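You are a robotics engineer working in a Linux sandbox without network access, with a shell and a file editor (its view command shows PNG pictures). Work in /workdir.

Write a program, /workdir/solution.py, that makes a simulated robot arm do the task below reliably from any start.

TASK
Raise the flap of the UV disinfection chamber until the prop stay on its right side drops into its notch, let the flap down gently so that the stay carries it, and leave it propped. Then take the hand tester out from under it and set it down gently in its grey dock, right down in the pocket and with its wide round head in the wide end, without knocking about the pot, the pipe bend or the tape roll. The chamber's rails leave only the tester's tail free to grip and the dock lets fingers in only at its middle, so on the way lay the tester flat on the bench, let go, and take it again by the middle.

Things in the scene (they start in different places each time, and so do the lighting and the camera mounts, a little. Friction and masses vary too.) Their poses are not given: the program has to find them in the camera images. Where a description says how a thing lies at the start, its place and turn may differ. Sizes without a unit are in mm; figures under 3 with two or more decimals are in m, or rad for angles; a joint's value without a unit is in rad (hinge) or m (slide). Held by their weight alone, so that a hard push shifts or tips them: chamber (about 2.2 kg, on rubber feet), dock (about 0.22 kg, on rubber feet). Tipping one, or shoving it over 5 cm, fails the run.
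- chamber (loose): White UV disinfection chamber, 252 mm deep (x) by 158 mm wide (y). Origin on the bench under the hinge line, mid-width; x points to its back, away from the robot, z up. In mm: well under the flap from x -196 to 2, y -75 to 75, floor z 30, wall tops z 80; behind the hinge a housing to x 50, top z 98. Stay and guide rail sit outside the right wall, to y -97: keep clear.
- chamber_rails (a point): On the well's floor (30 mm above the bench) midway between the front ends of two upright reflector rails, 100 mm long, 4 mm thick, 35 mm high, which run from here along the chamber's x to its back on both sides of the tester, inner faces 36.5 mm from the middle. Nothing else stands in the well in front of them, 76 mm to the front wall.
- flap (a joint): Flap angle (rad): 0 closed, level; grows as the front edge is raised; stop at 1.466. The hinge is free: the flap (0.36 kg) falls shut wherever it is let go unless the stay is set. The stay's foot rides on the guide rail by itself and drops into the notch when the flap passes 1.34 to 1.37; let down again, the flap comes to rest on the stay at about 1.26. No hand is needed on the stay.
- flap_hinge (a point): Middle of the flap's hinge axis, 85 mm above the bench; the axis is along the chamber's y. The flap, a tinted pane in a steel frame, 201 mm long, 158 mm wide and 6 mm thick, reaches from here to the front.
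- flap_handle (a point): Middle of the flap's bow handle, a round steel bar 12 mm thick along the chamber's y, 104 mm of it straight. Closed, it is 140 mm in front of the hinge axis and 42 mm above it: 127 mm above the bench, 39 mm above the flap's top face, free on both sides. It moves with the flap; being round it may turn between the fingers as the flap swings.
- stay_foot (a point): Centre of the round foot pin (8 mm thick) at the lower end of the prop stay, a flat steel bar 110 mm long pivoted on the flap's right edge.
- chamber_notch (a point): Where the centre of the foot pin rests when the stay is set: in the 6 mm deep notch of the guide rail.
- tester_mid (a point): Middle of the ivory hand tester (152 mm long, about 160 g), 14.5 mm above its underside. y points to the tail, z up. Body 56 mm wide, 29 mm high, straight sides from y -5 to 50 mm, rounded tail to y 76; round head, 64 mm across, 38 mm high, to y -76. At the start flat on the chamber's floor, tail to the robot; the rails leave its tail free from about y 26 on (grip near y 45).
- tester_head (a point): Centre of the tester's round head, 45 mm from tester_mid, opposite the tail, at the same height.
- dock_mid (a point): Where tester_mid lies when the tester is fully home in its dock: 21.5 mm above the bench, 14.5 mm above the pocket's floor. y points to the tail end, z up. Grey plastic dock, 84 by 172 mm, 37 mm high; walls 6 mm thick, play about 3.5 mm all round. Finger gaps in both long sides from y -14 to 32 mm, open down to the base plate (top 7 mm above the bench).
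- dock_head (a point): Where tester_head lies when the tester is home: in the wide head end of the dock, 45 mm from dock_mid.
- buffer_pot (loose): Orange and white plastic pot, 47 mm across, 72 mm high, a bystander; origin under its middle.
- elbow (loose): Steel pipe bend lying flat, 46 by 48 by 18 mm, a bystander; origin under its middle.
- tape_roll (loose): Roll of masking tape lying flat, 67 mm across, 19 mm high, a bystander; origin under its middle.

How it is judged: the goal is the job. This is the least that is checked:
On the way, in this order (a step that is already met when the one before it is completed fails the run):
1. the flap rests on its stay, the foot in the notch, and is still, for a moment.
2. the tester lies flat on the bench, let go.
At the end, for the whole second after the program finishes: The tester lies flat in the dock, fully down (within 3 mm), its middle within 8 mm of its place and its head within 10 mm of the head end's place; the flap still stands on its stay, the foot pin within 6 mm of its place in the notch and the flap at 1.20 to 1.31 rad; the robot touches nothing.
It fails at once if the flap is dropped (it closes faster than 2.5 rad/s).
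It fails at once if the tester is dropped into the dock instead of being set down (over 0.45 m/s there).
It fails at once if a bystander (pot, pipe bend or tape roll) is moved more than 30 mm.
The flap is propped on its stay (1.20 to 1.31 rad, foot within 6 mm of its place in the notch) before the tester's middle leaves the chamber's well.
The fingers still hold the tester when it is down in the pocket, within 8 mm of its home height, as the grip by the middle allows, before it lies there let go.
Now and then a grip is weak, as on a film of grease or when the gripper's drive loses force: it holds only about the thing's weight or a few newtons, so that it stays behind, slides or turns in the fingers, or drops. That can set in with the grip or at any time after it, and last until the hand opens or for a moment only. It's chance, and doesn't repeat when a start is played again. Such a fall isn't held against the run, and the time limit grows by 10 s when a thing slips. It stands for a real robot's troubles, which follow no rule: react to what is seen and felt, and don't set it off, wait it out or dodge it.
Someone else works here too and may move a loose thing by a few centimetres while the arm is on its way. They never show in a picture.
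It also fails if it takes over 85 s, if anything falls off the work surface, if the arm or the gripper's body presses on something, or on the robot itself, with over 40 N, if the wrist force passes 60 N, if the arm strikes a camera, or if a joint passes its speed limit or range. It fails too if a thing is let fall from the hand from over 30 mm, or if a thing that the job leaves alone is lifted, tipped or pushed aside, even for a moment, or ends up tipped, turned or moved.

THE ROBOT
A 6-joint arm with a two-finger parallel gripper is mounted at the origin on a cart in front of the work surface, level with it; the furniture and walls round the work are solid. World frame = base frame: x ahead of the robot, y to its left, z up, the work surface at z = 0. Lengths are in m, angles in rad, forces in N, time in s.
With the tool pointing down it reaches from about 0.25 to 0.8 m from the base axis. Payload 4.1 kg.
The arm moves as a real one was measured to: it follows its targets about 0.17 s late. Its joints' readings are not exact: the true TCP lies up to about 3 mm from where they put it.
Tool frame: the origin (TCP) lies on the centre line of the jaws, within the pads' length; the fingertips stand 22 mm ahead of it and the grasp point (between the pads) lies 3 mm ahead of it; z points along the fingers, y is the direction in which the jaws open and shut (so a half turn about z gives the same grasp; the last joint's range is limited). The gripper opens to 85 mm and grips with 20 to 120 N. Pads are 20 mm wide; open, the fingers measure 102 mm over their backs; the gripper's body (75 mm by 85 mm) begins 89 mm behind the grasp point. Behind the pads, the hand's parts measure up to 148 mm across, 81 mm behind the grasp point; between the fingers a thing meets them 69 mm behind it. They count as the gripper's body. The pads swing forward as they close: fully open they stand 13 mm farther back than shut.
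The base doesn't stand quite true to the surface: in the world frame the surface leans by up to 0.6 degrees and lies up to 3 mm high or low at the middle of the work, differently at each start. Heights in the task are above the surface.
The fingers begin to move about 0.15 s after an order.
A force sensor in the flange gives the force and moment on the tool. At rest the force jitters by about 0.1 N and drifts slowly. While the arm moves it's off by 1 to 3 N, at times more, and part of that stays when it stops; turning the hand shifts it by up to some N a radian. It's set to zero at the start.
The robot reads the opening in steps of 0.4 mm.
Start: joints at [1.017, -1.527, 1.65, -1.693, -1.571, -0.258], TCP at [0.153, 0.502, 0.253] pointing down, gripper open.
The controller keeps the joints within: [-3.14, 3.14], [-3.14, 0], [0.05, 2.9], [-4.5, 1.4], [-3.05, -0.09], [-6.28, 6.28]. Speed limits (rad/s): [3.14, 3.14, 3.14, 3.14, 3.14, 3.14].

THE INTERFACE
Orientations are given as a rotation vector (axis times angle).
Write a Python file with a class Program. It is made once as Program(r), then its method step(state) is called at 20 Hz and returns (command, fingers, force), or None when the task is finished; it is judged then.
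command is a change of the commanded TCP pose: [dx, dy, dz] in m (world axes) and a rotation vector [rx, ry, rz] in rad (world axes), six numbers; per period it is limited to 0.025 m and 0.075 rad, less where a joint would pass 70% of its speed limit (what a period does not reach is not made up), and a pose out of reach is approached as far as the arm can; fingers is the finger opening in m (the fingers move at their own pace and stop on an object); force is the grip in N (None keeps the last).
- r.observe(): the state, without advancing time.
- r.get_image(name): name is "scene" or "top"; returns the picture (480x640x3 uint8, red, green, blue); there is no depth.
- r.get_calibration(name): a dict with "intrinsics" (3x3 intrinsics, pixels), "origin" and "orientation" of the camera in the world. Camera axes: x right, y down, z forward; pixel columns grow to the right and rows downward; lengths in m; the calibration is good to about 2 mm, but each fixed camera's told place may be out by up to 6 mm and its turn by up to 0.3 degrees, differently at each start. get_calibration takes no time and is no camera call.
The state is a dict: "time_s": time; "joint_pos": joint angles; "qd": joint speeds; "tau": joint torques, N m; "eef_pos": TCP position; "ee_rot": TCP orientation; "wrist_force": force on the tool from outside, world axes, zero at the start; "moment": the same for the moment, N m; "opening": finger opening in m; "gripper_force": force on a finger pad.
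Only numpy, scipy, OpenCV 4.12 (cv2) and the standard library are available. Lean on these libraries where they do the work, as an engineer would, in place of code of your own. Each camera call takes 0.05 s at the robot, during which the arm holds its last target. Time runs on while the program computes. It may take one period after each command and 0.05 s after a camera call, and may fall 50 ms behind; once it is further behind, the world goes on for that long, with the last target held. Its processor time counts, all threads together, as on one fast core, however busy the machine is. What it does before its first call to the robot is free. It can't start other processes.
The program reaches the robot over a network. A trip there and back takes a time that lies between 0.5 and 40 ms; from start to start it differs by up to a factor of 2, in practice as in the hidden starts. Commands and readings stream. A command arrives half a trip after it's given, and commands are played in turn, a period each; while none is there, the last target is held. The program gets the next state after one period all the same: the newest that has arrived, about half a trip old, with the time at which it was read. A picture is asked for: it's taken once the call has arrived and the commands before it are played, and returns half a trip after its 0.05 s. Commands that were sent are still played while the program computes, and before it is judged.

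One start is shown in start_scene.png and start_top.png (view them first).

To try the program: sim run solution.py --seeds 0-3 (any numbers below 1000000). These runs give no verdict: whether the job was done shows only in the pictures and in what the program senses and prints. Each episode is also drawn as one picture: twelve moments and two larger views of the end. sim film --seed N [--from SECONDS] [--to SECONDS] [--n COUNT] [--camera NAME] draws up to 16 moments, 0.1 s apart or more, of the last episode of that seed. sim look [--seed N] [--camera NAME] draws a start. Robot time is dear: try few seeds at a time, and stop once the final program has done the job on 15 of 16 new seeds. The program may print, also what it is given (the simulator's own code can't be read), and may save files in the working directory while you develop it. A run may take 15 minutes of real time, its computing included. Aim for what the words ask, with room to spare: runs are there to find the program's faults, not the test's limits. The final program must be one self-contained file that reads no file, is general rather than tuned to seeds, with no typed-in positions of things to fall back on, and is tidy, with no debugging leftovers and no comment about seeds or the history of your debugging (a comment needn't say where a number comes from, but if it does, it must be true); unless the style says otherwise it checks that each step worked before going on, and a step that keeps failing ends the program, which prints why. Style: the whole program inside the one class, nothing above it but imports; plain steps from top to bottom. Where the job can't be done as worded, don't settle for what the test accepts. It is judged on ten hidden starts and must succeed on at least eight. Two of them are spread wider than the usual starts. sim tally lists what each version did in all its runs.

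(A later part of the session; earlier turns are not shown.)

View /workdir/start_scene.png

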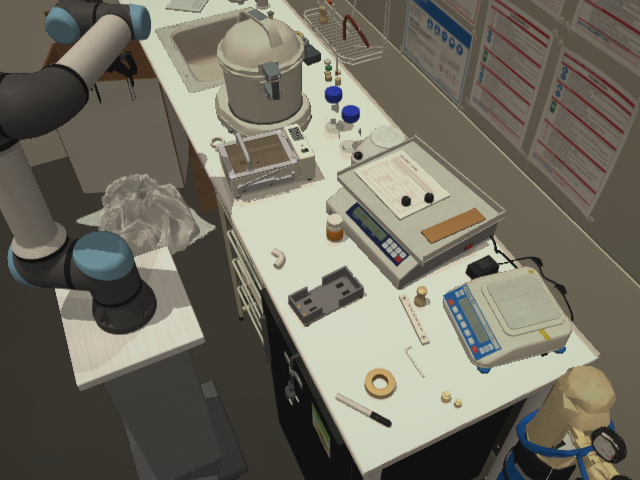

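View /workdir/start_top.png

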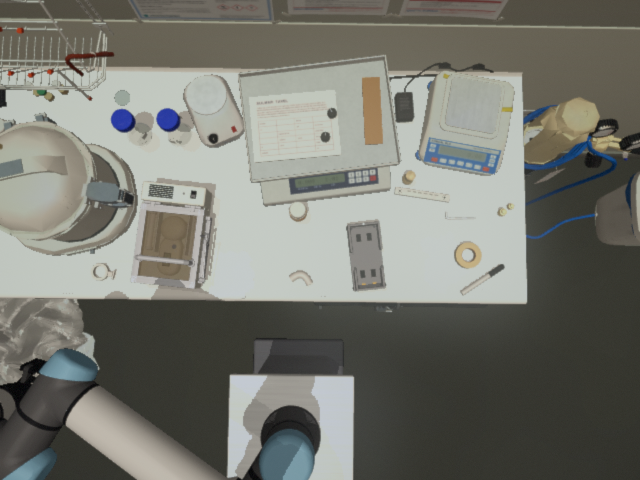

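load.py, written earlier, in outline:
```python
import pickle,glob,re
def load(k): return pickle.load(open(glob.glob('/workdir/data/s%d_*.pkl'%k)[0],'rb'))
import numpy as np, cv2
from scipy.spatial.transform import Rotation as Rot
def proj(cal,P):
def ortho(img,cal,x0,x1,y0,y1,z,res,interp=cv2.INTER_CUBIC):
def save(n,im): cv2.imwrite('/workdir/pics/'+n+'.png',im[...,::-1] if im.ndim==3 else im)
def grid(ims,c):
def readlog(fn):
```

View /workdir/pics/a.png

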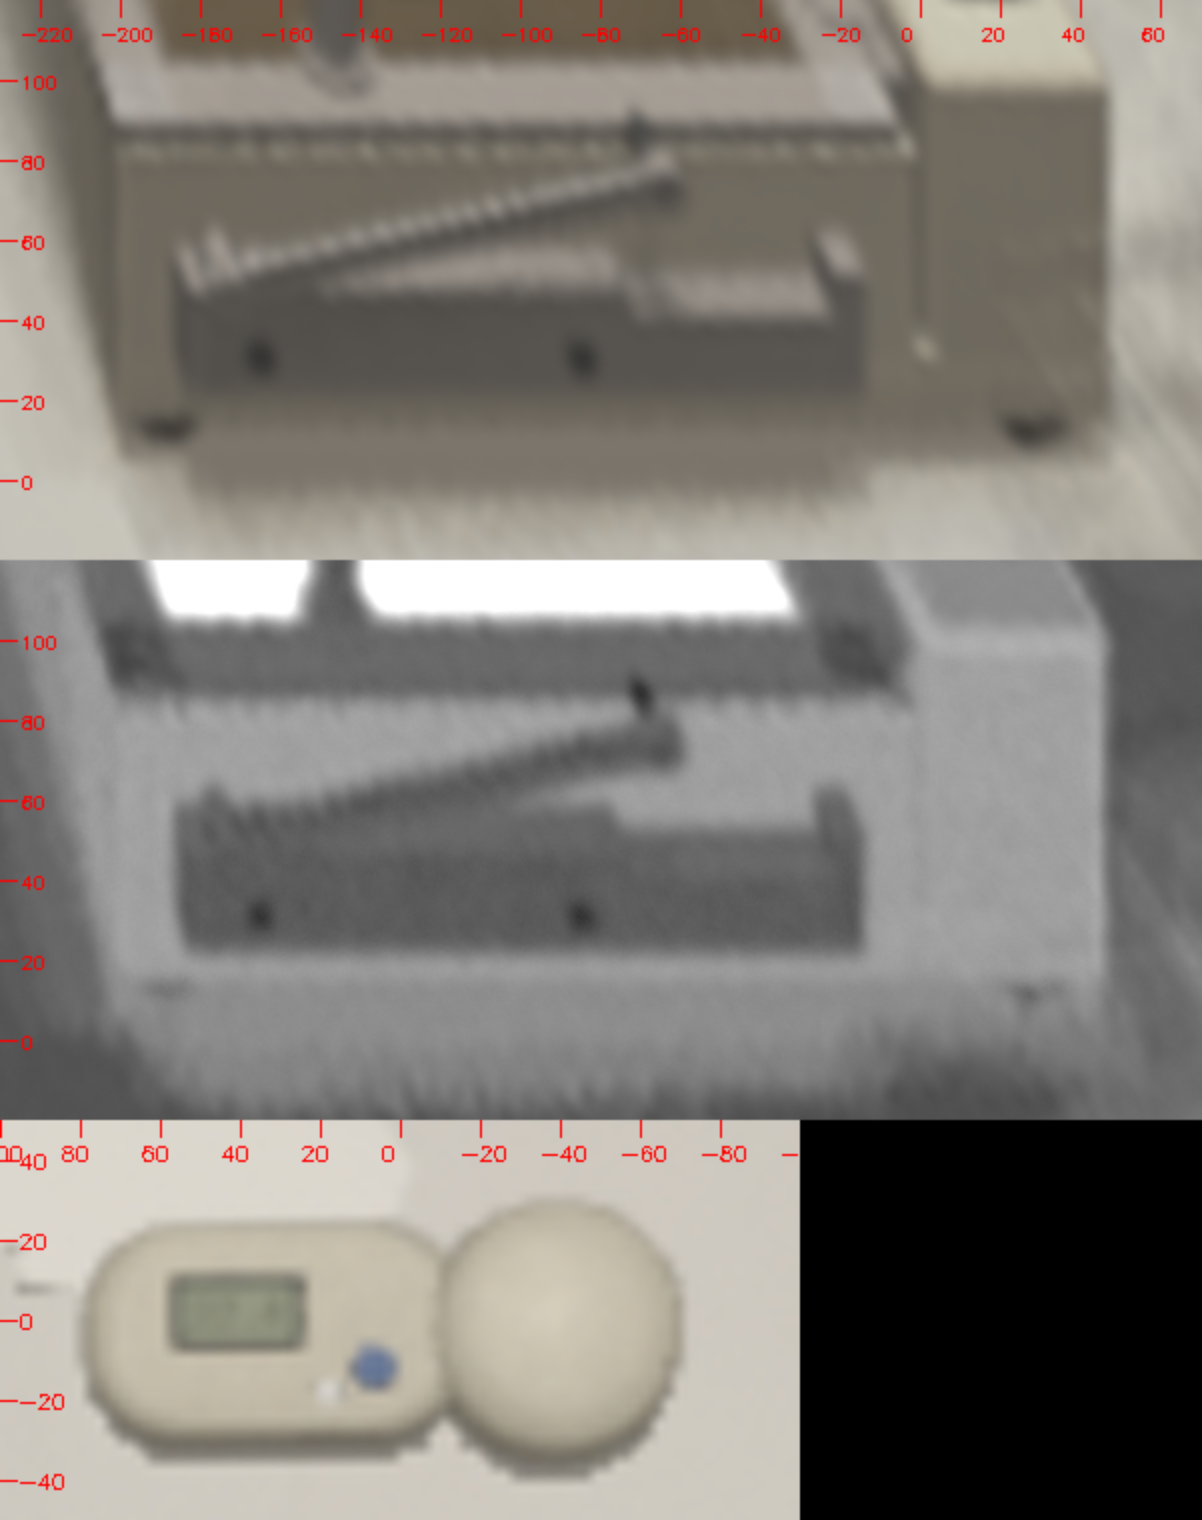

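```bash
cd /workdir; cat > solution.py <<'E'
import itertools

import cv2
import numpy as np
from scipy.optimize import least_squares
from scipy.spatial.transform import Rotation


class Program:
    """Props the chamber's flap, lays the tester on the bench, then docks it.

    Poses are 4x4 matrices. Things are located in the top camera's idea of the world,
    with the bench at z = 0. `self.error` takes that to the robot's own coordinates: its
    x and y come from seeing the robot's wrist, its z from touching down.
    Everything that takes robot time is a generator of commands.
    """

    PERIOD = 0.05
    TRIES = 4

    # Speeds (m/s, rad/s) and the force changes (N) that stop a move.
    FAST, CARRY, NEAR, SLOW, CREEP, TURN_RATE = 0.35, 0.18, 0.07, 0.012, 0.005, 1.2
    BUMP, CONTACT = 22.0, 6.0

    # The flap (m, rad). The hand leans to the right to stay within reach, and tips
    # backwards as the flap rises to keep its knuckles off the flap's front edge.
    HINGE_HEIGHT, HANDLE = 0.085, (-0.140, -0.015, 0.042)
    LEAN, TIP_BACK = 0.35, 0.28
    PROPPED, LET_GO_AT, RAISE_TO = 1.26, 1.275, (1.41, 1.44)

    # The tester (m): where it is gripped, in its own frame with z = 0 at its underside.
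    TAIL_GRIP, MIDDLE_GRIP, GRIP_HEIGHT = 0.045, 0.007, 0.024
    OPEN, TIPS_AHEAD, GRIP_FORCE = 0.074, 0.013, 45.0
    WELL_FLOOR, DOCK_FLOOR, DOCK_RIM, CARRY_HEIGHT = 0.030, 0.007, 0.037, 0.092

    # Vision: picture channels, map cell size (m), mapped area (x, y of its two corners),
    # and how far the blue wrist cap stands behind the TCP (m).
    LIGHT, YELLOW = 0, 1
    CELL, AREA = 0.0025, ((0.15, -0.75), (1.0, 0.85))
    CAP_BEHIND = 0.318
    BOTH = ("top", "scene")

    def __init__(self, r):
        self.r = r
        self.build_models()
        self.cameras = {name: self.camera_matrix(name) for name in self.BOTH}
        self.pictures = {}
        self.error = np.zeros(3)
        self.fingers, self.force = 0.085, 20.0
        self.state = self.target = None
        self.chamber = self.dock = self.tester = self.spot = None
        self.flap_angle = 0.0
        self.seated = False
        self.plan = self.job()

    def step(self, state):
        self.state = state
        try:
            return next(self.plan, None)
        except RuntimeError as reason:
            print("Stopped:", reason)
            return None

    # ------------------------------------------------------------------ the job

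    def job(self):
        self.target = self.hand()
        yield from self.look()
        self.find_chamber_and_dock()
        yield from self.until(self.flap_is_propped, self.prop_flap)
        yield from self.until(self.tester_is_on_bench, self.move_tester_to_bench)
        yield from self.until(self.tester_is_home, self.move_tester_to_dock)
        print("Done: the flap is propped and the tester is in its dock.")

    def until(self, done, action):
        """Do the action, stand back and check the result; try again if it failed."""
        for _ in range(self.TRIES):
            try:
                yield from action()
            except RuntimeError as trouble:
                print(f"{action.__name__}: {trouble}")
            yield from self.stand_back()
            self.survey()
            if done():
                return
        raise RuntimeError(f"{action.__name__} failed {self.TRIES} times")

    def flap_is_propped(self):
        return abs(self.flap_angle - self.PROPPED) < 0.05

    def tester_is_on_bench(self):
        return abs(self.tester[2, 3]) < 0.006 and abs(self.pitch(self.tester)) < 0.1

    def tester_is_home(self):
        home = self.dock @ self.frame(z=self.DOCK_FLOOR)
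        return self.seated and self.flap_is_propped() and self.gap(self.tester, home) < 0.007

    # ------------------------------------------------------------------ step 1: the flap

    def prop_flap(self):
        self.fingers, self.force = 0.05, 20.0
        for _ in range(self.TRIES):
            yield from self.travel(self.raised(self.on_handle(0), 0.045))
            before = self.chamber
            yield from self.look()
            self.follow_chamber()
            if self.gap(before, self.chamber) < 0.005:
                break
        if self.flap_angle > 0.1:
            raise RuntimeError("the flap is not closed")
        if not (yield from self.move([self.on_handle(0)], self.NEAR, 10.0)):
            raise RuntimeError("the fingers met something above the handle")

        # Swing about the hinge as felt: closing has centred the hand on the bar.
        yield from self.close_on(0.012)
        self.error += self.on_handle(0)[:3, 3] - self.target[:3, 3]
        angle = 0.0
        for top in self.RAISE_TO:
            yield from self.swing(angle, top, 0.42)
            angle = self.LET_GO_AT
            yield from self.swing(top, angle, 0.15)

            # With the fingers a little apart the flap sinks onto the stay or, if the
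            # stay is not set, further down onto a finger.
            yield from self.ease_fingers(0.031)
            yield from self.look()
            self.follow_chamber()
            if self.flap_angle > self.PROPPED - 0.025:
                return
            yield from self.close_on(0.012)
        yield from self.swing(angle, 0.0, 0.42)
        yield from self.ease_fingers(0.031)
        raise RuntimeError("the stay did not drop into its notch")

    def on_handle(self, angle):
        """The hand's pose when it holds the handle with the flap at this angle."""
        bar = self.frame(z=self.HINGE_HEIGHT, ry=angle) @ [*self.HANDLE, 1]
        tip = self.TIP_BACK * min(1.0, angle / 1.2)
        hand = self.frame(*bar[:3], rx=self.LEAN, ry=tip) @ self.frame(rx=np.pi, rz=np.pi / 2)
        return self.for_robot(self.chamber @ hand @ self.frame(z=-0.003))

    def swing(self, start, end, rate):
        """Carry the handle along its arc, giving way where the bar rolls along the pads."""
        hinge = self.for_robot(self.chamber @ self.frame(z=self.HINGE_HEIGHT))
        along_bar = hinge[:3, 1]
        give = self.target[:3, 3] - self.on_handle(start)[:3, 3]
        steps = int(abs(end - start) / rate / self.PERIOD) + 1
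        for angle in self.rounded(np.linspace(start, end, steps + 1)[:, None])[:, 0]:
            if self.state["opening"] < 0.005:
                self.fingers = 0.031
                raise RuntimeError("the handle slipped out of the fingers")
            pose = self.on_handle(angle)
            outward = hinge[:3, :3] @ self.frame(ry=angle)[:3, :3] @ self.HANDLE
            outward -= (outward @ along_bar) * along_bar
            outward /= np.linalg.norm(outward)
            along_pads = np.cross(pose[:3, 1], along_bar)
            felt = self.state["wrist_force"] - self.unloaded
            give += self.give_way(felt @ outward) * (outward @ along_pads) * along_pads
            give += self.give_way(felt @ along_bar) * along_bar
            pose[:3, 3] += give
            yield from self.command(pose)
        yield from self.settle()

    # ------------------------------------------------------------------ step 2: to the bench

    def move_tester_to_bench(self):
        self.spot = self.free_spot()
        yield from self.take(self.TAIL_GRIP)
        yield from self.lift_out()
        yield from self.lay_down()

    def take(self, along):
        """Grip the tester from above, `along` metres from its middle towards its tail."""
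        self.fingers = self.OPEN
        self.grip = np.array([0, along, self.GRIP_HEIGHT, 1])
        hover = self.raised(self.on_tester(self.tester), 0.055)
        yield from self.travel(self.at_height(hover, max(hover[2, 3], 0.125)), hover)
        yield from self.look()
        seen, _ = self.find(self.tester_parts, self.turned(self.tester), 0.06, "x y rz")
        if self.gap(seen, self.tester) > 0.006:
            raise RuntimeError("the tester has been moved")

        # The first time, feel for the well's floor beside the tester to learn the height.
        feel = self.error_is_rough and abs(self.tester[2, 3] - self.WELL_FLOOR) < 0.001
        goal = self.on_tester(self.tester)
        if not (yield from self.move([self.raised(goal, 0.02), goal], self.NEAR, 10.0)):
            raise RuntimeError("the fingers met something beside the tester")
        if feel:
            if not (yield from self.move([self.raised(goal, -0.024)], 0.008, self.CONTACT)):
                self.error[2] = self.WELL_FLOOR + self.TIPS_AHEAD - self.target[2, 3]
                self.error_is_rough = False
            yield from self.move([self.on_tester(self.tester)], self.NEAR)
        self.force = self.GRIP_FORCE
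        yield from self.close_on(0.056)

    def on_tester(self, tester):
        """The upright hand's pose, jaws across the tester, for the present grip point."""
        yaw = np.arctan2(tester[1, 0], tester[0, 0])
        options = [self.frame(*(tester @ self.grip)[:3], rx=np.pi, rz=yaw + quarter)
                   for quarter in (np.pi / 2, -np.pi / 2)]
        return self.for_robot(max(options, key=lambda pose: pose[:3, 1] @ self.target[:3, 1]))

    def lift_out(self):
        """Lift the tester clear of the walls, flap and stay; put it back if it droops."""
        inside = np.linalg.inv(self.chamber) @ self.tester
        head, tail = inside @ [0, -0.076, 0, 1], inside @ [0, 0.076, 0, 1]
        rise = max(self.CARRY_HEIGHT - min(head[2], tail[2]), 0.012)
        shifts = [(0, 0.010), (np.clip(-0.183 - tail[0], -0.02, 0), rise), (min(-0.078 - head[0], 0), rise)]
        if abs(inside[1, 3]) > 0.1:
            shifts = [(0, 0.010), (0, rise)]
        path = [self.target]
        for forward, up in shifts:
            path.append(self.shifted(path[0], self.chamber[:3, :3] @ [forward, 0, up]))
            free = yield from self.move(path[-1:], self.NEAR * 1.5, 12.0)
            _, moment = yield from self.weigh()
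            self.check_holding()
            if not free or (self.unloaded_moment - moment) @ self.tester[:3, 0] > -0.03:
                yield from self.move(path[-2:0:-1] + [self.raised(path[0], 0.006)], self.NEAR, self.BUMP)
                yield from self.touch_down(0.012)
                yield from self.let_go()
                raise RuntimeError("the tester did not come up level")

    def lay_down(self):
        """Lay the tester on the free spot. If it hangs head down, roll it flat over its head."""
        above = self.on_tester(self.raised(self.spot, self.CARRY_HEIGHT))
        yield from self.carry(self.at_height(above, max(above[2, 3], self.target[2, 3])))
        yield from self.look()
        droop = self.check_grip(self.spot)
        over_head = [self.spot @ self.frame(y=-0.065, z=0.007, rx=a) @ self.frame(y=0.065)
                     for a in (np.linspace(droop + 0.15, 0, 8) if droop > 0 else [0])]
        path = [self.on_tester(pose) for pose in over_head]
        yield from self.move(path, self.NEAR * (0.6 if droop else 1.2), self.BUMP if droop else 10.0)
        yield from self.touch_down(0.025)
        height = self.target[2, 3] - self.on_tester(self.spot)[2, 3]
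        if height > 0.025:
            yield from self.move([above], self.NEAR)
            self.spot = self.free_spot(avoid=self.spot)
            yield from self.lay_down()
            return
        if not droop and abs(height) < 0.005 and self.holding():
            self.error[2] -= height
        yield from self.let_go()

    # ------------------------------------------------------------------ step 3: to the dock

    def move_tester_to_dock(self):
        self.seated = False
        yield from self.take(self.MIDDLE_GRIP)
        lifted = self.at_height(self.target, self.on_tester(self.frame(z=self.CARRY_HEIGHT))[2, 3])
        yield from self.carry(lifted, self.in_dock(self.CARRY_HEIGHT))
        for nudge in ((0, 0), (0, 0), (0.003, 0), (-0.003, 0)):
            yield from self.look()
            self.follow_dock(("scene",), 0.002)
            if self.check_grip(self.dock) or abs(self.grip[1] - self.MIDDLE_GRIP) > 0.01:
                break
            if (yield from self.lower_into_dock(nudge)):
                self.seated = True
                yield from self.let_go()
                return
            yield from self.move([self.at_height(self.target, lifted[2, 3])], self.NEAR)
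        yield from self.lay_down()
        raise RuntimeError("the tester would not go in as it was held")

    def in_dock(self, height, nudge=(0, 0)):
        """The hand's pose with the tester's underside this high over its place in the dock."""
        return self.on_tester(self.dock @ self.frame(*nudge, height))

    def lower_into_dock(self, nudge):
        """Go slowly past the rim and onto the floor. True if the tester is down, still held."""
        path = [self.at_height(self.in_dock(0, nudge), self.target[2, 3]),
                self.in_dock(self.DOCK_RIM + 0.007, nudge)]
        if (yield from self.move(path, self.NEAR * 1.2, 10.0)):
            if (yield from self.move([self.in_dock(self.DOCK_FLOOR + 0.006, nudge)], self.SLOW, 8.0)):
                yield from self.touch_down(0.014)
        self.check_holding()
        return self.target[2, 3] < self.in_dock(self.DOCK_FLOOR + 0.007)[2, 3]

    # ------------------------------------------------------------------ gripping

    def close_on(self, width):
        """Close gently on something this wide while the hand gives way to the force."""
        self.unloaded, self.unloaded_moment = yield from self.weigh()
        self.fingers = self.state["opening"]
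        for _ in range(int((self.fingers - width) / 0.002) + 16):
            self.fingers = max(self.fingers - 0.002, 0.0)
            felt = self.state["wrist_force"] - self.unloaded
            yield from self.command(self.shifted(self.target, self.give_way(felt)))
        self.fingers = 0.0
        if abs(self.state["opening"] - width) > 0.0075:
            found = self.state["opening"]
            yield from self.ease_fingers(width + 0.018)
            raise RuntimeError(f"the fingers closed to {found * 1000:.0f} mm, not {width * 1000:.0f}")

    def give_way(self, force):
        """How far the hand yields in one period; small forces are sensor error."""
        return 2e-5 * (force - np.clip(force, -2.0, 2.0))

    def ease_fingers(self, opening):
        for self.fingers in np.linspace(self.state["opening"], opening, 10):
            yield from self.command(self.target)
        yield from self.wait(0.25)

    def let_go(self):
        yield from self.ease_fingers(0.070)

    def holding(self):
        return self.state["opening"] > 0.03

    def check_holding(self):
        if not self.holding():
            raise RuntimeError("the tester slipped out of the fingers")

    def check_grip(self, heading):
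        """See if the tester slid or turned in the hand. Updates the grip; returns the droop."""
        self.check_holding()
        hand = self.shifted(self.hand(), self.error)
        level = self.frame(*hand[:3, 3], rz=np.arctan2(hand[1, 1], hand[0, 1]))
        if level[:3, 0] @ heading[:3, 0] < 0:
            level = level @ self.frame(rz=np.pi)
        guesses = [level @ self.frame(rx=droop) @ self.frame(*-self.grip[:3] - [0, slide, 0])
                   for droop in np.arange(-0.3, 1.6, 0.15) for slide in (0, 0.012)]
        seen, _ = self.find(self.tester_parts, guesses, 0.008, "y z rx", ("scene",))
        grip = np.linalg.inv(seen) @ hand[:, 3]
        droop = self.pitch(seen) if abs(self.pitch(seen)) > 0.07 else 0.0
        if droop or abs(grip[1] - self.grip[1]) > 0.0025 or abs(grip[2] - self.grip[2]) > 0.005:
            self.grip[1:3] = grip[1:3]
        return droop

    # ------------------------------------------------------------------ moving

    def stand_back(self):
        """Withdraw the empty hand, over the flap if need be, out of the cameras' way; look."""
        park = self.frame(0.29, 0.22, 0.19, rx=np.pi)
        if self.target[2, 2] > -0.99:
            over = self.frame(*self.target[:2, 3], 0.33, rx=np.pi, rz=np.pi / 2)
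            path = [self.target @ self.frame(z=-0.04), self.shifted(over, [-0.01, 0, 0]),
                    self.frame(*(self.chamber @ [-0.16, 0, 0.33, 1])[:3], rx=np.pi, rz=0.8)]
        else:
            path = [self.raised(self.target, 0.04), self.at_height(self.target, max(0.15, self.target[2, 3]))]
        yield from self.move(path[:1], self.CARRY, settle=False)
        yield from self.travel(*path[1:], park)
        yield from self.look()

    def travel(self, *poses):
        if not (yield from self.move(poses, self.FAST, self.BUMP)):
            raise RuntimeError("the hand bumped into something")

    def carry(self, *poses):
        """Move with the tester; if it catches on something, go over it."""
        if not (yield from self.move(poses, self.CARRY, self.BUMP)):
            yield from self.move([self.raised(self.target, 0.06)], self.NEAR)
            yield from self.move([self.raised(poses[-1], 0.06)], self.NEAR, self.BUMP)
        self.check_holding()

    def touch_down(self, depth):
        yield from self.move([self.raised(self.target, -depth)], self.CREEP, self.CONTACT)

    def move(self, poses, speed, limit=np.inf, settle=True):
        """Pass through the poses. False if a force over the limit ended the move early."""
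        start, rest = self.target, self.state["wrist_force"]
        knots = np.array([[*pose[:3, 3], *self.turn_between(start, pose)] for pose in [start, *poses]])
        legs = np.diff(knots, axis=0)
        seconds = np.maximum(np.linalg.norm(legs[:, :3], axis=1) / speed,
                             np.linalg.norm(legs[:, 3:], axis=1) / self.TURN_RATE)
        clock = np.r_[0, np.cumsum(seconds + 1e-6)]
        times = np.linspace(0, clock[-1], int(clock[-1] / self.PERIOD) + 2)
        path = np.column_stack([np.interp(times, clock, column) for column in knots.T])
        for point in self.rounded(path, 3 if speed <= self.SLOW else 9):
            if np.linalg.norm(self.state["wrist_force"] - rest) > limit:
                yield from self.command(self.shifted(self.target, self.state["eef_pos"] - self.target[:3, 3]))
                yield from self.wait(0.3)
                return False
            pose = np.eye(4)
            pose[:3, :3] = Rotation.from_rotvec(point[3:]).as_matrix() @ start[:3, :3]
            pose[:3, 3] = point[:3]
            yield from self.command(pose)
        if settle:
            yield from self.settle()
        return True

    @staticmethod
    def rounded(path, span=9):
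        """The path with its start, corners and end smoothed over `span` periods."""
        window = np.hanning(span + 2)[1:-1]
        padded = np.pad(path, ((span - 2, span - 1), (0, 0)), mode="edge")
        return np.column_stack([np.convolve(column, window / window.sum(), "valid") for column in padded.T])

    def settle(self):
        for _ in range(8):
            if np.linalg.norm(self.state["eef_pos"] - self.target[:3, 3]) < 0.0003:
                return
            yield from self.command(self.target)

    def wait(self, seconds):
        for _ in range(round(seconds / self.PERIOD)):
            yield from self.command(self.target)

    def weigh(self):
        """The wrist's force and moment, averaged at rest."""
        readings = []
        for _ in range(4):
            yield from self.command(self.target)
            readings.append((self.state["wrist_force"], self.state["moment"]))
        return np.mean(readings, axis=0)

    def command(self, pose):
        change = np.r_[pose[:3, 3] - self.target[:3, 3], self.turn_between(self.target, pose)]
        self.target = pose
        yield change, float(self.fingers), self.force

    def hand(self):
        pose = self.frame(*self.state["eef_pos"])
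        pose[:3, :3] = Rotation.from_rotvec(self.state["ee_rot"]).as_matrix()
        return pose

    # ------------------------------------------------------------------ finding things

    def look(self):
        """Take both pictures as log brightness and yellowness, which shadows hardly change."""
        for name in self.BOTH:
            red, green, blue = cv2.split(np.log(self.r.get_image(name).astype(np.float32) + 15))
            self.pictures[name] = np.dstack([(red + green + blue) / 3, 2 * (red + green) - 4 * blue])
        self.state = self.r.observe()
        if np.linalg.norm(self.state["eef_pos"] - self.target[:3, 3]) > 0.002:
            yield from self.wait(0.3)
            self.target = self.hand()
        self.sight_wrist()

    def sight_wrist(self):
        """Measure the top camera's error: where it sees the wrist cap against where that is."""
        hand = self.hand()
        cap = (hand @ [0, 0, -self.CAP_BEHIND, 1])[:3]
        yellow = self.pictures["top"][..., self.YELLOW]
        column, row = np.round(self.project(self.cameras["top"], cap[None])[0]).astype(int)
        if hand[2, 3] > 0.2 or not (30 < row < yellow.shape[0] - 30 and 30 < column < yellow.shape[1] - 30):
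            return
        blue = yellow < (np.median(yellow[row - 5:row + 6, column - 5:column + 6]) + np.median(yellow)) / 2
        _, labels, stats, centres = cv2.connectedComponentsWithStats(blue.astype(np.uint8))
        blob = labels[row, column]
        seen = np.linalg.solve(self.plane_to_picture("top", cap[2]), [*centres[blob], 1])
        error = seen[:2] / seen[2] - cap[:2]
        if blob and 1000 < stats[blob, cv2.CC_STAT_AREA] < 2600 and np.linalg.norm(error) < 0.02:
            self.error[:2] = error

    def find_chamber_and_dock(self):
        """Search the bench from above, then turn the scene camera to agree on both things."""
        self.error_is_rough = True
        chamber_parts = self.chamber_parts(0.0)
        self.chamber = self.find_anywhere("chamber", chamber_parts, np.arange(-0.8, 0.81, 0.08))
        self.dock = self.find_anywhere("dock", self.dock_parts, np.arange(0, 2 * np.pi, 0.1))
        points, pixels = [], []
        for parts, pose in ((chamber_parts, self.chamber), (self.dock_parts, self.dock)):
            aside, _ = self.find(parts, [pose], 0.035, "x y rz", ("scene",))
            corners = np.vstack([part[0] for part in parts])
            points.append(corners @ pose[:3, :3].T + pose[:3, 3])
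            pixels.append(self.project(self.cameras["scene"] @ aside, corners))
        points, pixels = np.vstack(points), np.vstack(pixels)

        def misfit(change):
            off = self.project(self.camera_matrix("scene", change), points) - pixels
            return np.r_[off.ravel(), change / 0.005]

        self.cameras["scene"] = self.camera_matrix("scene", least_squares(misfit, np.zeros(6)).x)

    def find_anywhere(self, name, parts, yaws):
        """Search all the bench within the arm's reach in the top picture."""
        guesses = [self.frame(0.53, 0, rz=yaw) for yaw in yaws]
        rough, _ = self.find(parts, guesses, (0.22, 0.5), "x y rz", ("top",))
        pose, quality = self.find(parts, [rough], 0.015, "x y rz", ("top",))
        if quality < 0.35:
            raise RuntimeError(f"the {name} is not to be seen")
        return pose

    def survey(self):
        """With the arm out of the way, bring all the poses up to date."""
        self.follow_chamber()
        self.follow_dock(("top",), 0.0)
        if self.flap_angle > 1.0:
            self.find_tester()

    def follow_chamber(self):
        angles = (0.0, self.PROPPED, self.PROPPED - 0.07)
        found = [self.find(self.chamber_parts(angle), self.turned(self.chamber), 0.07, "x y rz") for angle in angles]
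        best = int(np.argmax([quality for _, quality in found]))
        self.chamber, self.flap_angle = found[best][0], angles[best]
        if self.flap_angle:
            hinge = self.chamber @ self.frame(z=self.HINGE_HEIGHT)
            flap, _ = self.fit(self.flap_parts, hinge @ self.frame(ry=self.flap_angle), "ry", self.BOTH)
            self.flap_angle = np.linalg.norm(self.turn_between(hinge, flap))

    def follow_dock(self, views, tolerance):
        seen, quality = self.find(self.dock_parts, self.turned(self.dock), 0.07, "x y rz", views)
        if quality > 0.2 and self.gap(seen, self.dock) > tolerance:
            self.dock = seen

    def find_tester(self):
        """Look where the tester should be; failing that everywhere, at any height and slope."""
        if self.seated:
            expected = self.dock @ self.frame(z=self.DOCK_FLOOR)
        elif self.spot is not None:
            expected = self.spot
        else:
            expected = self.chamber @ self.frame(-0.094, 0, self.WELL_FLOOR, rz=np.pi / 2)
        pose, quality = self.find(self.tester_parts, self.turned(expected), 0.05, "x y rz")
        free, free_quality = self.fit(self.tester_parts, pose, "x y z rx rz", self.BOTH)
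        if quality < 0.5 or self.gap(free, pose) > 0.005:
            rough = self.find_anywhere("tester", self.tester_parts, np.arange(0, 2 * np.pi, 0.13))
            eye = self.r.get_calibration("top")["origin"]
            guesses = [self.shifted(rough, (eye - rough[:3, 3]) * z / eye[2]) @ self.frame(rx=slope)
                       for z in np.arange(0, 0.09, 0.01) for slope in np.arange(-0.6, 0.61, 0.15)]
            pose, quality = self.find(self.tester_parts, guesses, 0.02, "x y z rx rz")
            for level in (0.0, self.WELL_FLOOR):
                flat = self.frame(*pose[:2, 3], level, rz=np.arctan2(pose[1, 0], pose[0, 0]))
                if self.gap(flat, pose) < 0.005:
                    pose, quality = self.fit(self.tester_parts, flat, "x y rz", self.BOTH)
        if quality < 0.35:
            raise RuntimeError("the tester is not lying face up where it can be seen")
        self.tester = pose

    def free_spot(self, avoid=None):
        """The pose on the bench near the chamber with the most room for tester and fingers."""
        return self.frame(0.47, 0.09, rz=np.pi / 2)

    # ------------------------------------------------------------------ matching outlines

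    def build_models(self):
        """Each thing is a list of convex parts: (corner points, channel, +1 if the part is
        higher than its surroundings in that channel or else -1, whether it is a solid)."""
        def box(xs, ys, *zs):
            return np.array(list(itertools.product(xs, ys, zs))) / 1000

        def discs(centres, *rings):
            return np.array([(x + radius * np.cos(a), y + radius * np.sin(a), z)
                             for x, y in centres for radius, z in rings
                             for a in np.arange(20) * np.pi / 10]) / 1000

        light, yellow = self.LIGHT, self.YELLOW
        self.housing_parts = [
            (box((15, 45), (0, 60), 98), light, -1, False),  # vent
            (box((20, 39), (-57, -43), 100), light, -1, False),  # switch
            (box((-185, -14), (-81,), 22, 55), yellow, -1, False)]  # guide rail's plate
        self.flap_parts = [
            (box((-183, -22), (-63, 63), 3), yellow, 1, False),  # pane
            (box((-201, -4), (-79, 79), -3, 3), yellow, -1, False),  # frame
            (discs([(-140, 42)], (6, -58), (6, 58))[:, [0, 2, 1]], yellow, -1, False)]  # handle
        self.dock_parts = [
            (box((-41.5, 41.5), (-85.5, 85.5), 2, 7), light, -1, True),  # base plate
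            (box((-41.5, 41.5), (-85.5, -14), 7, 37), light, -1, True),  # head end
            (box((-37.5, 37.5), (32, 85.5), 7, 37), light, -1, True)]  # tail end
        for x in (-14, 14):
            self.dock_parts += [
                (box((x - 6, x + 6), (-60, -40), 7), light, -1, False),  # rubber pads
                (box((x - 6, x + 6), (35, 55), 7), light, -1, False),
                (box((x - 5, x + 5), (68, 73), 7), yellow, 1, False)]  # contact
        self.tester_parts = [
            (discs([(-2, 50), (2, 50), (-2, 2), (2, 2)], (22, 0), (26, 5), (26, 22), (20, 29)), yellow, 1, True),
            (discs([(0, -45)], (28, 0), (32, 5), (32, 28), (25, 36), (10, 38)), yellow, 1, True),  # head
            (box((-4, 16), (19, 54), 29), light, -1, False),  # display
            (discs([(-9, 2)], (6, 30)), yellow, -1, False)]  # button

    def chamber_parts(self, angle):
        flap = self.frame(z=self.HINGE_HEIGHT, ry=angle)
        return self.housing_parts + [(points @ flap[:3, :3].T + flap[:3, 3], *rest)
                                     for points, *rest in self.flap_parts]

    def outline(self, parts, matrix):
        """Points on the parts' visible outlines under a 3x4 projection, with the direction
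        in which the picture should rise at each, and the channel."""
        flats = [self.project(matrix, part[0]).astype(np.float32) for part in parts]
        hulls = [cv2.convexHull(flat, returnPoints=False).ravel() for flat in flats]
        solids = [k for k, part in enumerate(parts) if part[3]]
        result = []
        for k, (corners, channel, sign, solid) in enumerate(parts):
            ring = np.r_[hulls[k], hulls[k][0]]
            sides = np.diff(flats[k][ring], axis=0)
            lengths = np.linalg.norm(sides, axis=1)
            run = np.r_[0, np.cumsum(lengths)]
            at = np.arange(0.75, run[-1], 1.5)
            side = np.searchsorted(run, at) - 1
            points = np.column_stack([np.interp(at, run, column) for column in corners[ring].T])
            rising = sign * sides[side][:, ::-1] * [-1, 1] / lengths[side, None]
            shown = np.ones(len(at), bool)
            for other in set(solids) - {k} if solid else ():
                hull = flats[other][hulls[other]]
                shown &= [cv2.pointPolygonTest(hull, tuple(p), False) <= 0 for p in self.project(matrix, points)]
            result.append((points[shown], rising[shown], np.full(shown.sum(), channel)))
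        return [np.concatenate(column) for column in zip(*result)]

    def find(self, parts, guesses, radius, free, views=BOTH):
        """Slide each guess over the bench by up to `radius`, and fit the best match."""
        height = guesses[0][2, 3] + np.mean([part[0][:, 2].mean() for part in parts])
        margin = np.ceil(np.broadcast_to(radius, 2) / self.CELL).astype(int)
        slopes = {}
        for name in views:
            channels = []
            for layer in cv2.split(cv2.GaussianBlur(self.map_of(name, height), (0, 0), 0.8)):
                dx, dy = cv2.Sobel(layer, -1, 1, 0), cv2.Sobel(layer, -1, 0, 1)
                size = cv2.magnitude(dx, dy) + 0.25
                channels += [dx / size, dy / size]
            slopes[name] = cv2.merge(channels)
        best_score, best = -np.inf, None
        for guess in guesses:
            score, count = 0, 0
            for name in views:
                matrix = np.linalg.inv(self.map_to_picture(name, height)) @ self.cameras[name] @ guess
                points, rising, channel = self.outline(parts, matrix)
                cells = np.round(self.project(matrix, points)).astype(int)
                corner, size = cells.min(axis=0), np.ptp(cells, axis=0) + 1
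                template = np.zeros((size[1], size[0], 2, 2), np.float32)
                np.add.at(template, (*(cells - corner).T[::-1], channel), rising)
                crop = np.float32([[1, 0, margin[0] - corner[0]], [0, 1, margin[1] - corner[1]]])
                patch = cv2.warpAffine(slopes[name], crop, tuple(size + 2 * margin), flags=cv2.INTER_NEAREST)
                score = score + cv2.matchTemplate(patch, template.reshape(size[1], size[0], 4), cv2.TM_CCORR)
                count += len(points)
            _, peak, _, place = cv2.minMaxLoc(score / np.sqrt(count))
            if peak > best_score:
                best_score, best = peak, self.shifted(guess, [*(place - margin) * self.CELL, 0])
        return self.fit(parts, best, free, views)

    def fit(self, parts, pose, free, views):
        """Pull the outline onto the nearest edges by changing the pose's `free` coordinates.
        Returns the pose and the share of the outline that lies on an edge."""
        free = free.split()
        for reach in (3.0, 2.0, 1.5):
            pairs, total = [], 0
            offsets = np.arange(-reach - 0.75, reach + 0.76, 0.25)
            for name in views:
                camera = self.cameras[name]
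                points, rising, channel = self.outline(parts, camera @ pose)
                probes = self.project(camera @ pose, points)[:, None] + offsets[:, None] * rising[:, None]
                values = cv2.remap(self.pictures[name], probes.astype(np.float32), None, cv2.INTER_CUBIC)
                values = values[np.arange(len(points)), :, channel]
                rise = values[:, 6:] - values[:, :-6]
                at = rise.argmax(axis=1)
                good = (rise.max(axis=1) > 0.07) & (at > 0) & (at < rise.shape[1] - 1)
                pairs.append((camera, points[good], rising[good], probes[good, at[good] + 3]))
                total += len(points)

            def misfit(change):
                moved = pose @ self.frame(**dict(zip(free, change)))
                off = [((self.project(camera @ moved, points) - edges) * rising).sum(axis=1)
                       for camera, points, rising, edges in pairs]
                return np.concatenate([*off, change * 10])

            result = least_squares(misfit, np.zeros(len(free)), loss="cauchy", f_scale=0.5,
                                   x_scale="jac", ftol=1e-4)
            pose = pose @ self.frame(**dict(zip(free, result.x)))
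        return pose, np.sum(np.abs(result.fun[:-len(free)]) < 0.8) / total

    # ------------------------------------------------------------------ geometry

    def camera_matrix(self, name, change=np.zeros(6)):
        """The 3x4 projection, with the camera shifted and turned by `change`."""
        told = self.r.get_calibration(name)
        to_camera = (Rotation.from_rotvec(change[3:]) * Rotation.from_rotvec(told["orientation"])).as_matrix().T
        return told["intrinsics"] @ np.c_[to_camera, -to_camera @ (told["origin"] + change[:3])]

    def plane_to_picture(self, name, height):
        return self.cameras[name] @ [[1, 0, 0], [0, 1, 0], [0, 0, height], [0, 0, 1]]

    def map_to_picture(self, name, height):
        (x, y), _ = self.AREA
        return self.plane_to_picture(name, height) @ [[self.CELL, 0, x], [0, self.CELL, y], [0, 0, 1]]

    def map_of(self, name, height):
        """The picture laid on a level plane: columns run along x and rows along y."""
        size = tuple(np.round(np.ptp(self.AREA, axis=0) / self.CELL).astype(int))
        return cv2.warpPerspective(self.pictures[name], self.map_to_picture(name, height), size,
                                   flags=cv2.INTER_LINEAR | cv2.WARP_INVERSE_MAP, borderMode=cv2.BORDER_REPLICATE)

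    @staticmethod
    def project(matrix, points):
        rays = points @ matrix[:, :3].T + matrix[:, 3]
        return rays[:, :2] / rays[:, 2:]

    @staticmethod
    def frame(x=0.0, y=0.0, z=0.0, rx=0.0, ry=0.0, rz=0.0):
        pose = np.eye(4)
        pose[:3, :3] = Rotation.from_euler("xyz", [rx, ry, rz]).as_matrix()
        pose[:3, 3] = x, y, z
        return pose

    @staticmethod
    def shifted(pose, shift):
        pose = pose.copy()
        pose[:3, 3] += shift
        return pose

    def raised(self, pose, up):
        return self.shifted(pose, [0, 0, up])

    def at_height(self, pose, height):
        return self.raised(pose, height - pose[2, 3])

    def for_robot(self, pose):
        return self.shifted(pose, -self.error)

    def turned(self, pose):
        return [pose @ self.frame(rz=turn) for turn in np.arange(-3, 4) * 0.09]

    @staticmethod
    def turn_between(start, end):
        return Rotation.from_matrix(end[:3, :3] @ start[:3, :3].T).as_rotvec()

    @staticmethod
    def pitch(tester):
        """How far the tester's head points down (rad)."""
        return np.arctan2(tester[2, 1], tester[2, 2])

    @staticmethod
    def gap(one, other):
        """How far apart two poses are, at points 70 mm either side of the origin."""
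        return max(np.linalg.norm((one - other) @ [0, y, 0, 1]) for y in (-0.07, 0.07))
E
cat > off.py <<'E'
from load import *
import importlib, solution, time
class Fake:
    def __init__(s,d): s.d=d
    def get_image(s,n): return s.d[n]
    def get_calibration(s,n): return s.d[n+'_cal']
    def observe(s): return s.d['state']
def see(p,d):
    p.r.d=d; p.state=d['state']; p.target=p.hand(); list(p.look())
def make(d):
    p=solution.Program(Fake(d)); see(p,d); return p
def xyz(T): return np.r_[T[:3,3]*1000,np.degrees(np.arctan2(T[1,0],T[0,0])),np.degrees(np.arctan2(T[2,1],T[2,2]))].round(1)
def draw(p,name,items,center,half=50,scale=4):
    im=p.r.d[name]; u,v=p.project(p.cameras[name],np.array([center]))[0].astype(int)
    out=cv2.warpAffine(im,np.float32([[scale,0,-(u-half)*scale],[0,scale,-(v-half)*scale]]),(2*half*scale,)*2,flags=cv2.INTER_CUBIC)
    for parts,pose in items:
        M=p.cameras[name]@pose; pts,ri,ch=p.outline(parts,M)
        for q,c in zip((p.project(M,pts)-[u-half,v-half])*scale,ch): cv2.circle(out,tuple(np.round(q).astype(int)),1,(255,0,0) if c else (0,255,0),-1)
    return out
E
cat > t7.py <<'E'
from off import *
cv2.setNumThreads(1)
ims=[]
for k in range(16):
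    p=make(load(k)); t=time.process_time(); p.find_chamber_and_dock(); t=time.process_time()-t
    r=[]
    for parts,pose in((p.chamber_parts(0),p.chamber),(p.dock_parts,p.dock)):
        a,qa=p.fit(parts,pose,'x y rz',('top',)); b,qb=p.fit(parts,pose,'x y rz',('scene',)); r+=[xyz(a)[[0,1,3]],round(qa,2),(xyz(b)-xyz(a))[[0,1,3]].round(1),round(qb,2)]
    print(k,*r,round(t,2))
    if k in(0,5,11,15): ims+=[draw(p,c,[(p.chamber_parts(0),p.chamber)],(p.chamber@[-.07,0,.07,1])[:3],56) for c in p.BOTH]+[draw(p,c,[(p.dock_parts,p.dock)],p.dock[:3,3],45,5)[:448,:448] for c in p.BOTH]
save('a',grid(ims,4))
E
OMP_NUM_THREADS=1 python3 t7.py
```

View /workdir/pics/a.png

```text
0 [646.9 281.    1.4] 0.79 [ 0.3  0.3 -0.2] 0.87 [ 464.6 -154.5  112.7] 0.87 [-0.3 -0.9  0.4] 0.78 1.45
1 [650.6 279.3   4. ] 0.69 [ 0.2 -0.3 -0.4] 0.8 [ 480.6 -284.9   92.5] 0.72 [ 0.2 -0.2  0. ] 0.92 1.46
2 [640.  247.2  -7.1] 0.64 [ 0.3  0.5 -0.1] 0.8 [ 502.8 -182.3   65.5] 0.87 [-0.2 -0.1  0.8] 0.62 1.47
3 [644.9 241.2  -1.9] 0.74 [0.  0.1 0.2] 0.82 [ 455.3 -235.3   91.3] 0.75 [-0.2  0.1  0.3] 0.83 1.48
4 [621.8 236.9 -11.1] 0.56 [-0.3 -0.4 -0.5] 0.72 [ 482.6 -209.7   88.3] 0.71 [ 0.3 -0.4 -0.5] 0.83 1.47
5 [604.9 247.7  -1.3] 0.59 [0.2 0.9 0. ] 0.74 [ 468.1 -160.4   71.8] 0.79 [ 0.1 -0.4 -0.2] 0.74 1.56
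6 [582.3 244.    1.7] 0.73 [ 0.  -0.4 -0.2] 0.73 [ 447.  -282.7  114.4] 0.68 [ 0.   0.1 -0.1] 0.87 1.53
7 [623.8 242.6   1.3] 0.64 [0.4 1.1 0.2] 0.69 [ 473.9 -214.8  115.7] 0.78 [-0.3 -0.1  0.3] 0.89 1.44
8 [610.9 236.4  -1. ] 0.69 [-0.3 -0.6 -0.2] 0.73 [ 488.7 -181.4   74.9] 0.75 [ 0.2 -0.2 -0.8] 0.72 1.48
9 [659.4 276.7   0.7] 0.62 [ 0.1  0.3 -0.2] 0.77 [ 504.2 -240.    60.4] 0.78 [-0.2 -0.1 -0.4] 0.68 1.51
10 [602.4 258.5  -3.7] 0.76 [ 0.   0.5 -0.1] 0.83 [ 490.6 -147.9   78.9] 0.84 [ 0.  -0.5 -0.3] 0.86 1.48
11 [613.  249.3  -5.5] 0.66 [-0.3 -0.5  0. ] 0.81 [ 457.5 -298.6  124.1] 0.88 [0.  0.1 0.2] 0.89 1.52
12 [ 5.857e+02  2.916e+02 -3.000e-01] 0.58 [-0.1  0.3  0.2] 0.74 [480.3 -94.6  93.4] 0.74 [ 0.1 -0.1 -0.4] 0.81 1.52
13 [595.6 241.5   6. ] 0.78 [0.1 0.5 0.2] 0.84 [ 502.2 -209.7   60.6] 0.8 [ 0.1 -0.2 -0.1] 0.85 1.51
14 [584.2 303.   -2.2] 0.62 [0.1 0.1 0. ] 0.73 [ 486.9 -185.3  111.7] 0.82 [-0.1 -0.1 -0.1] 0.88 1.47
15 [573.2 299.4   5.8] 0.63 [0.2 1.  0.1] 0.71 [ 458.  -138.1  123. ] 0.79 [-0.2 -0.4  0.3] 0.85 1.54
```

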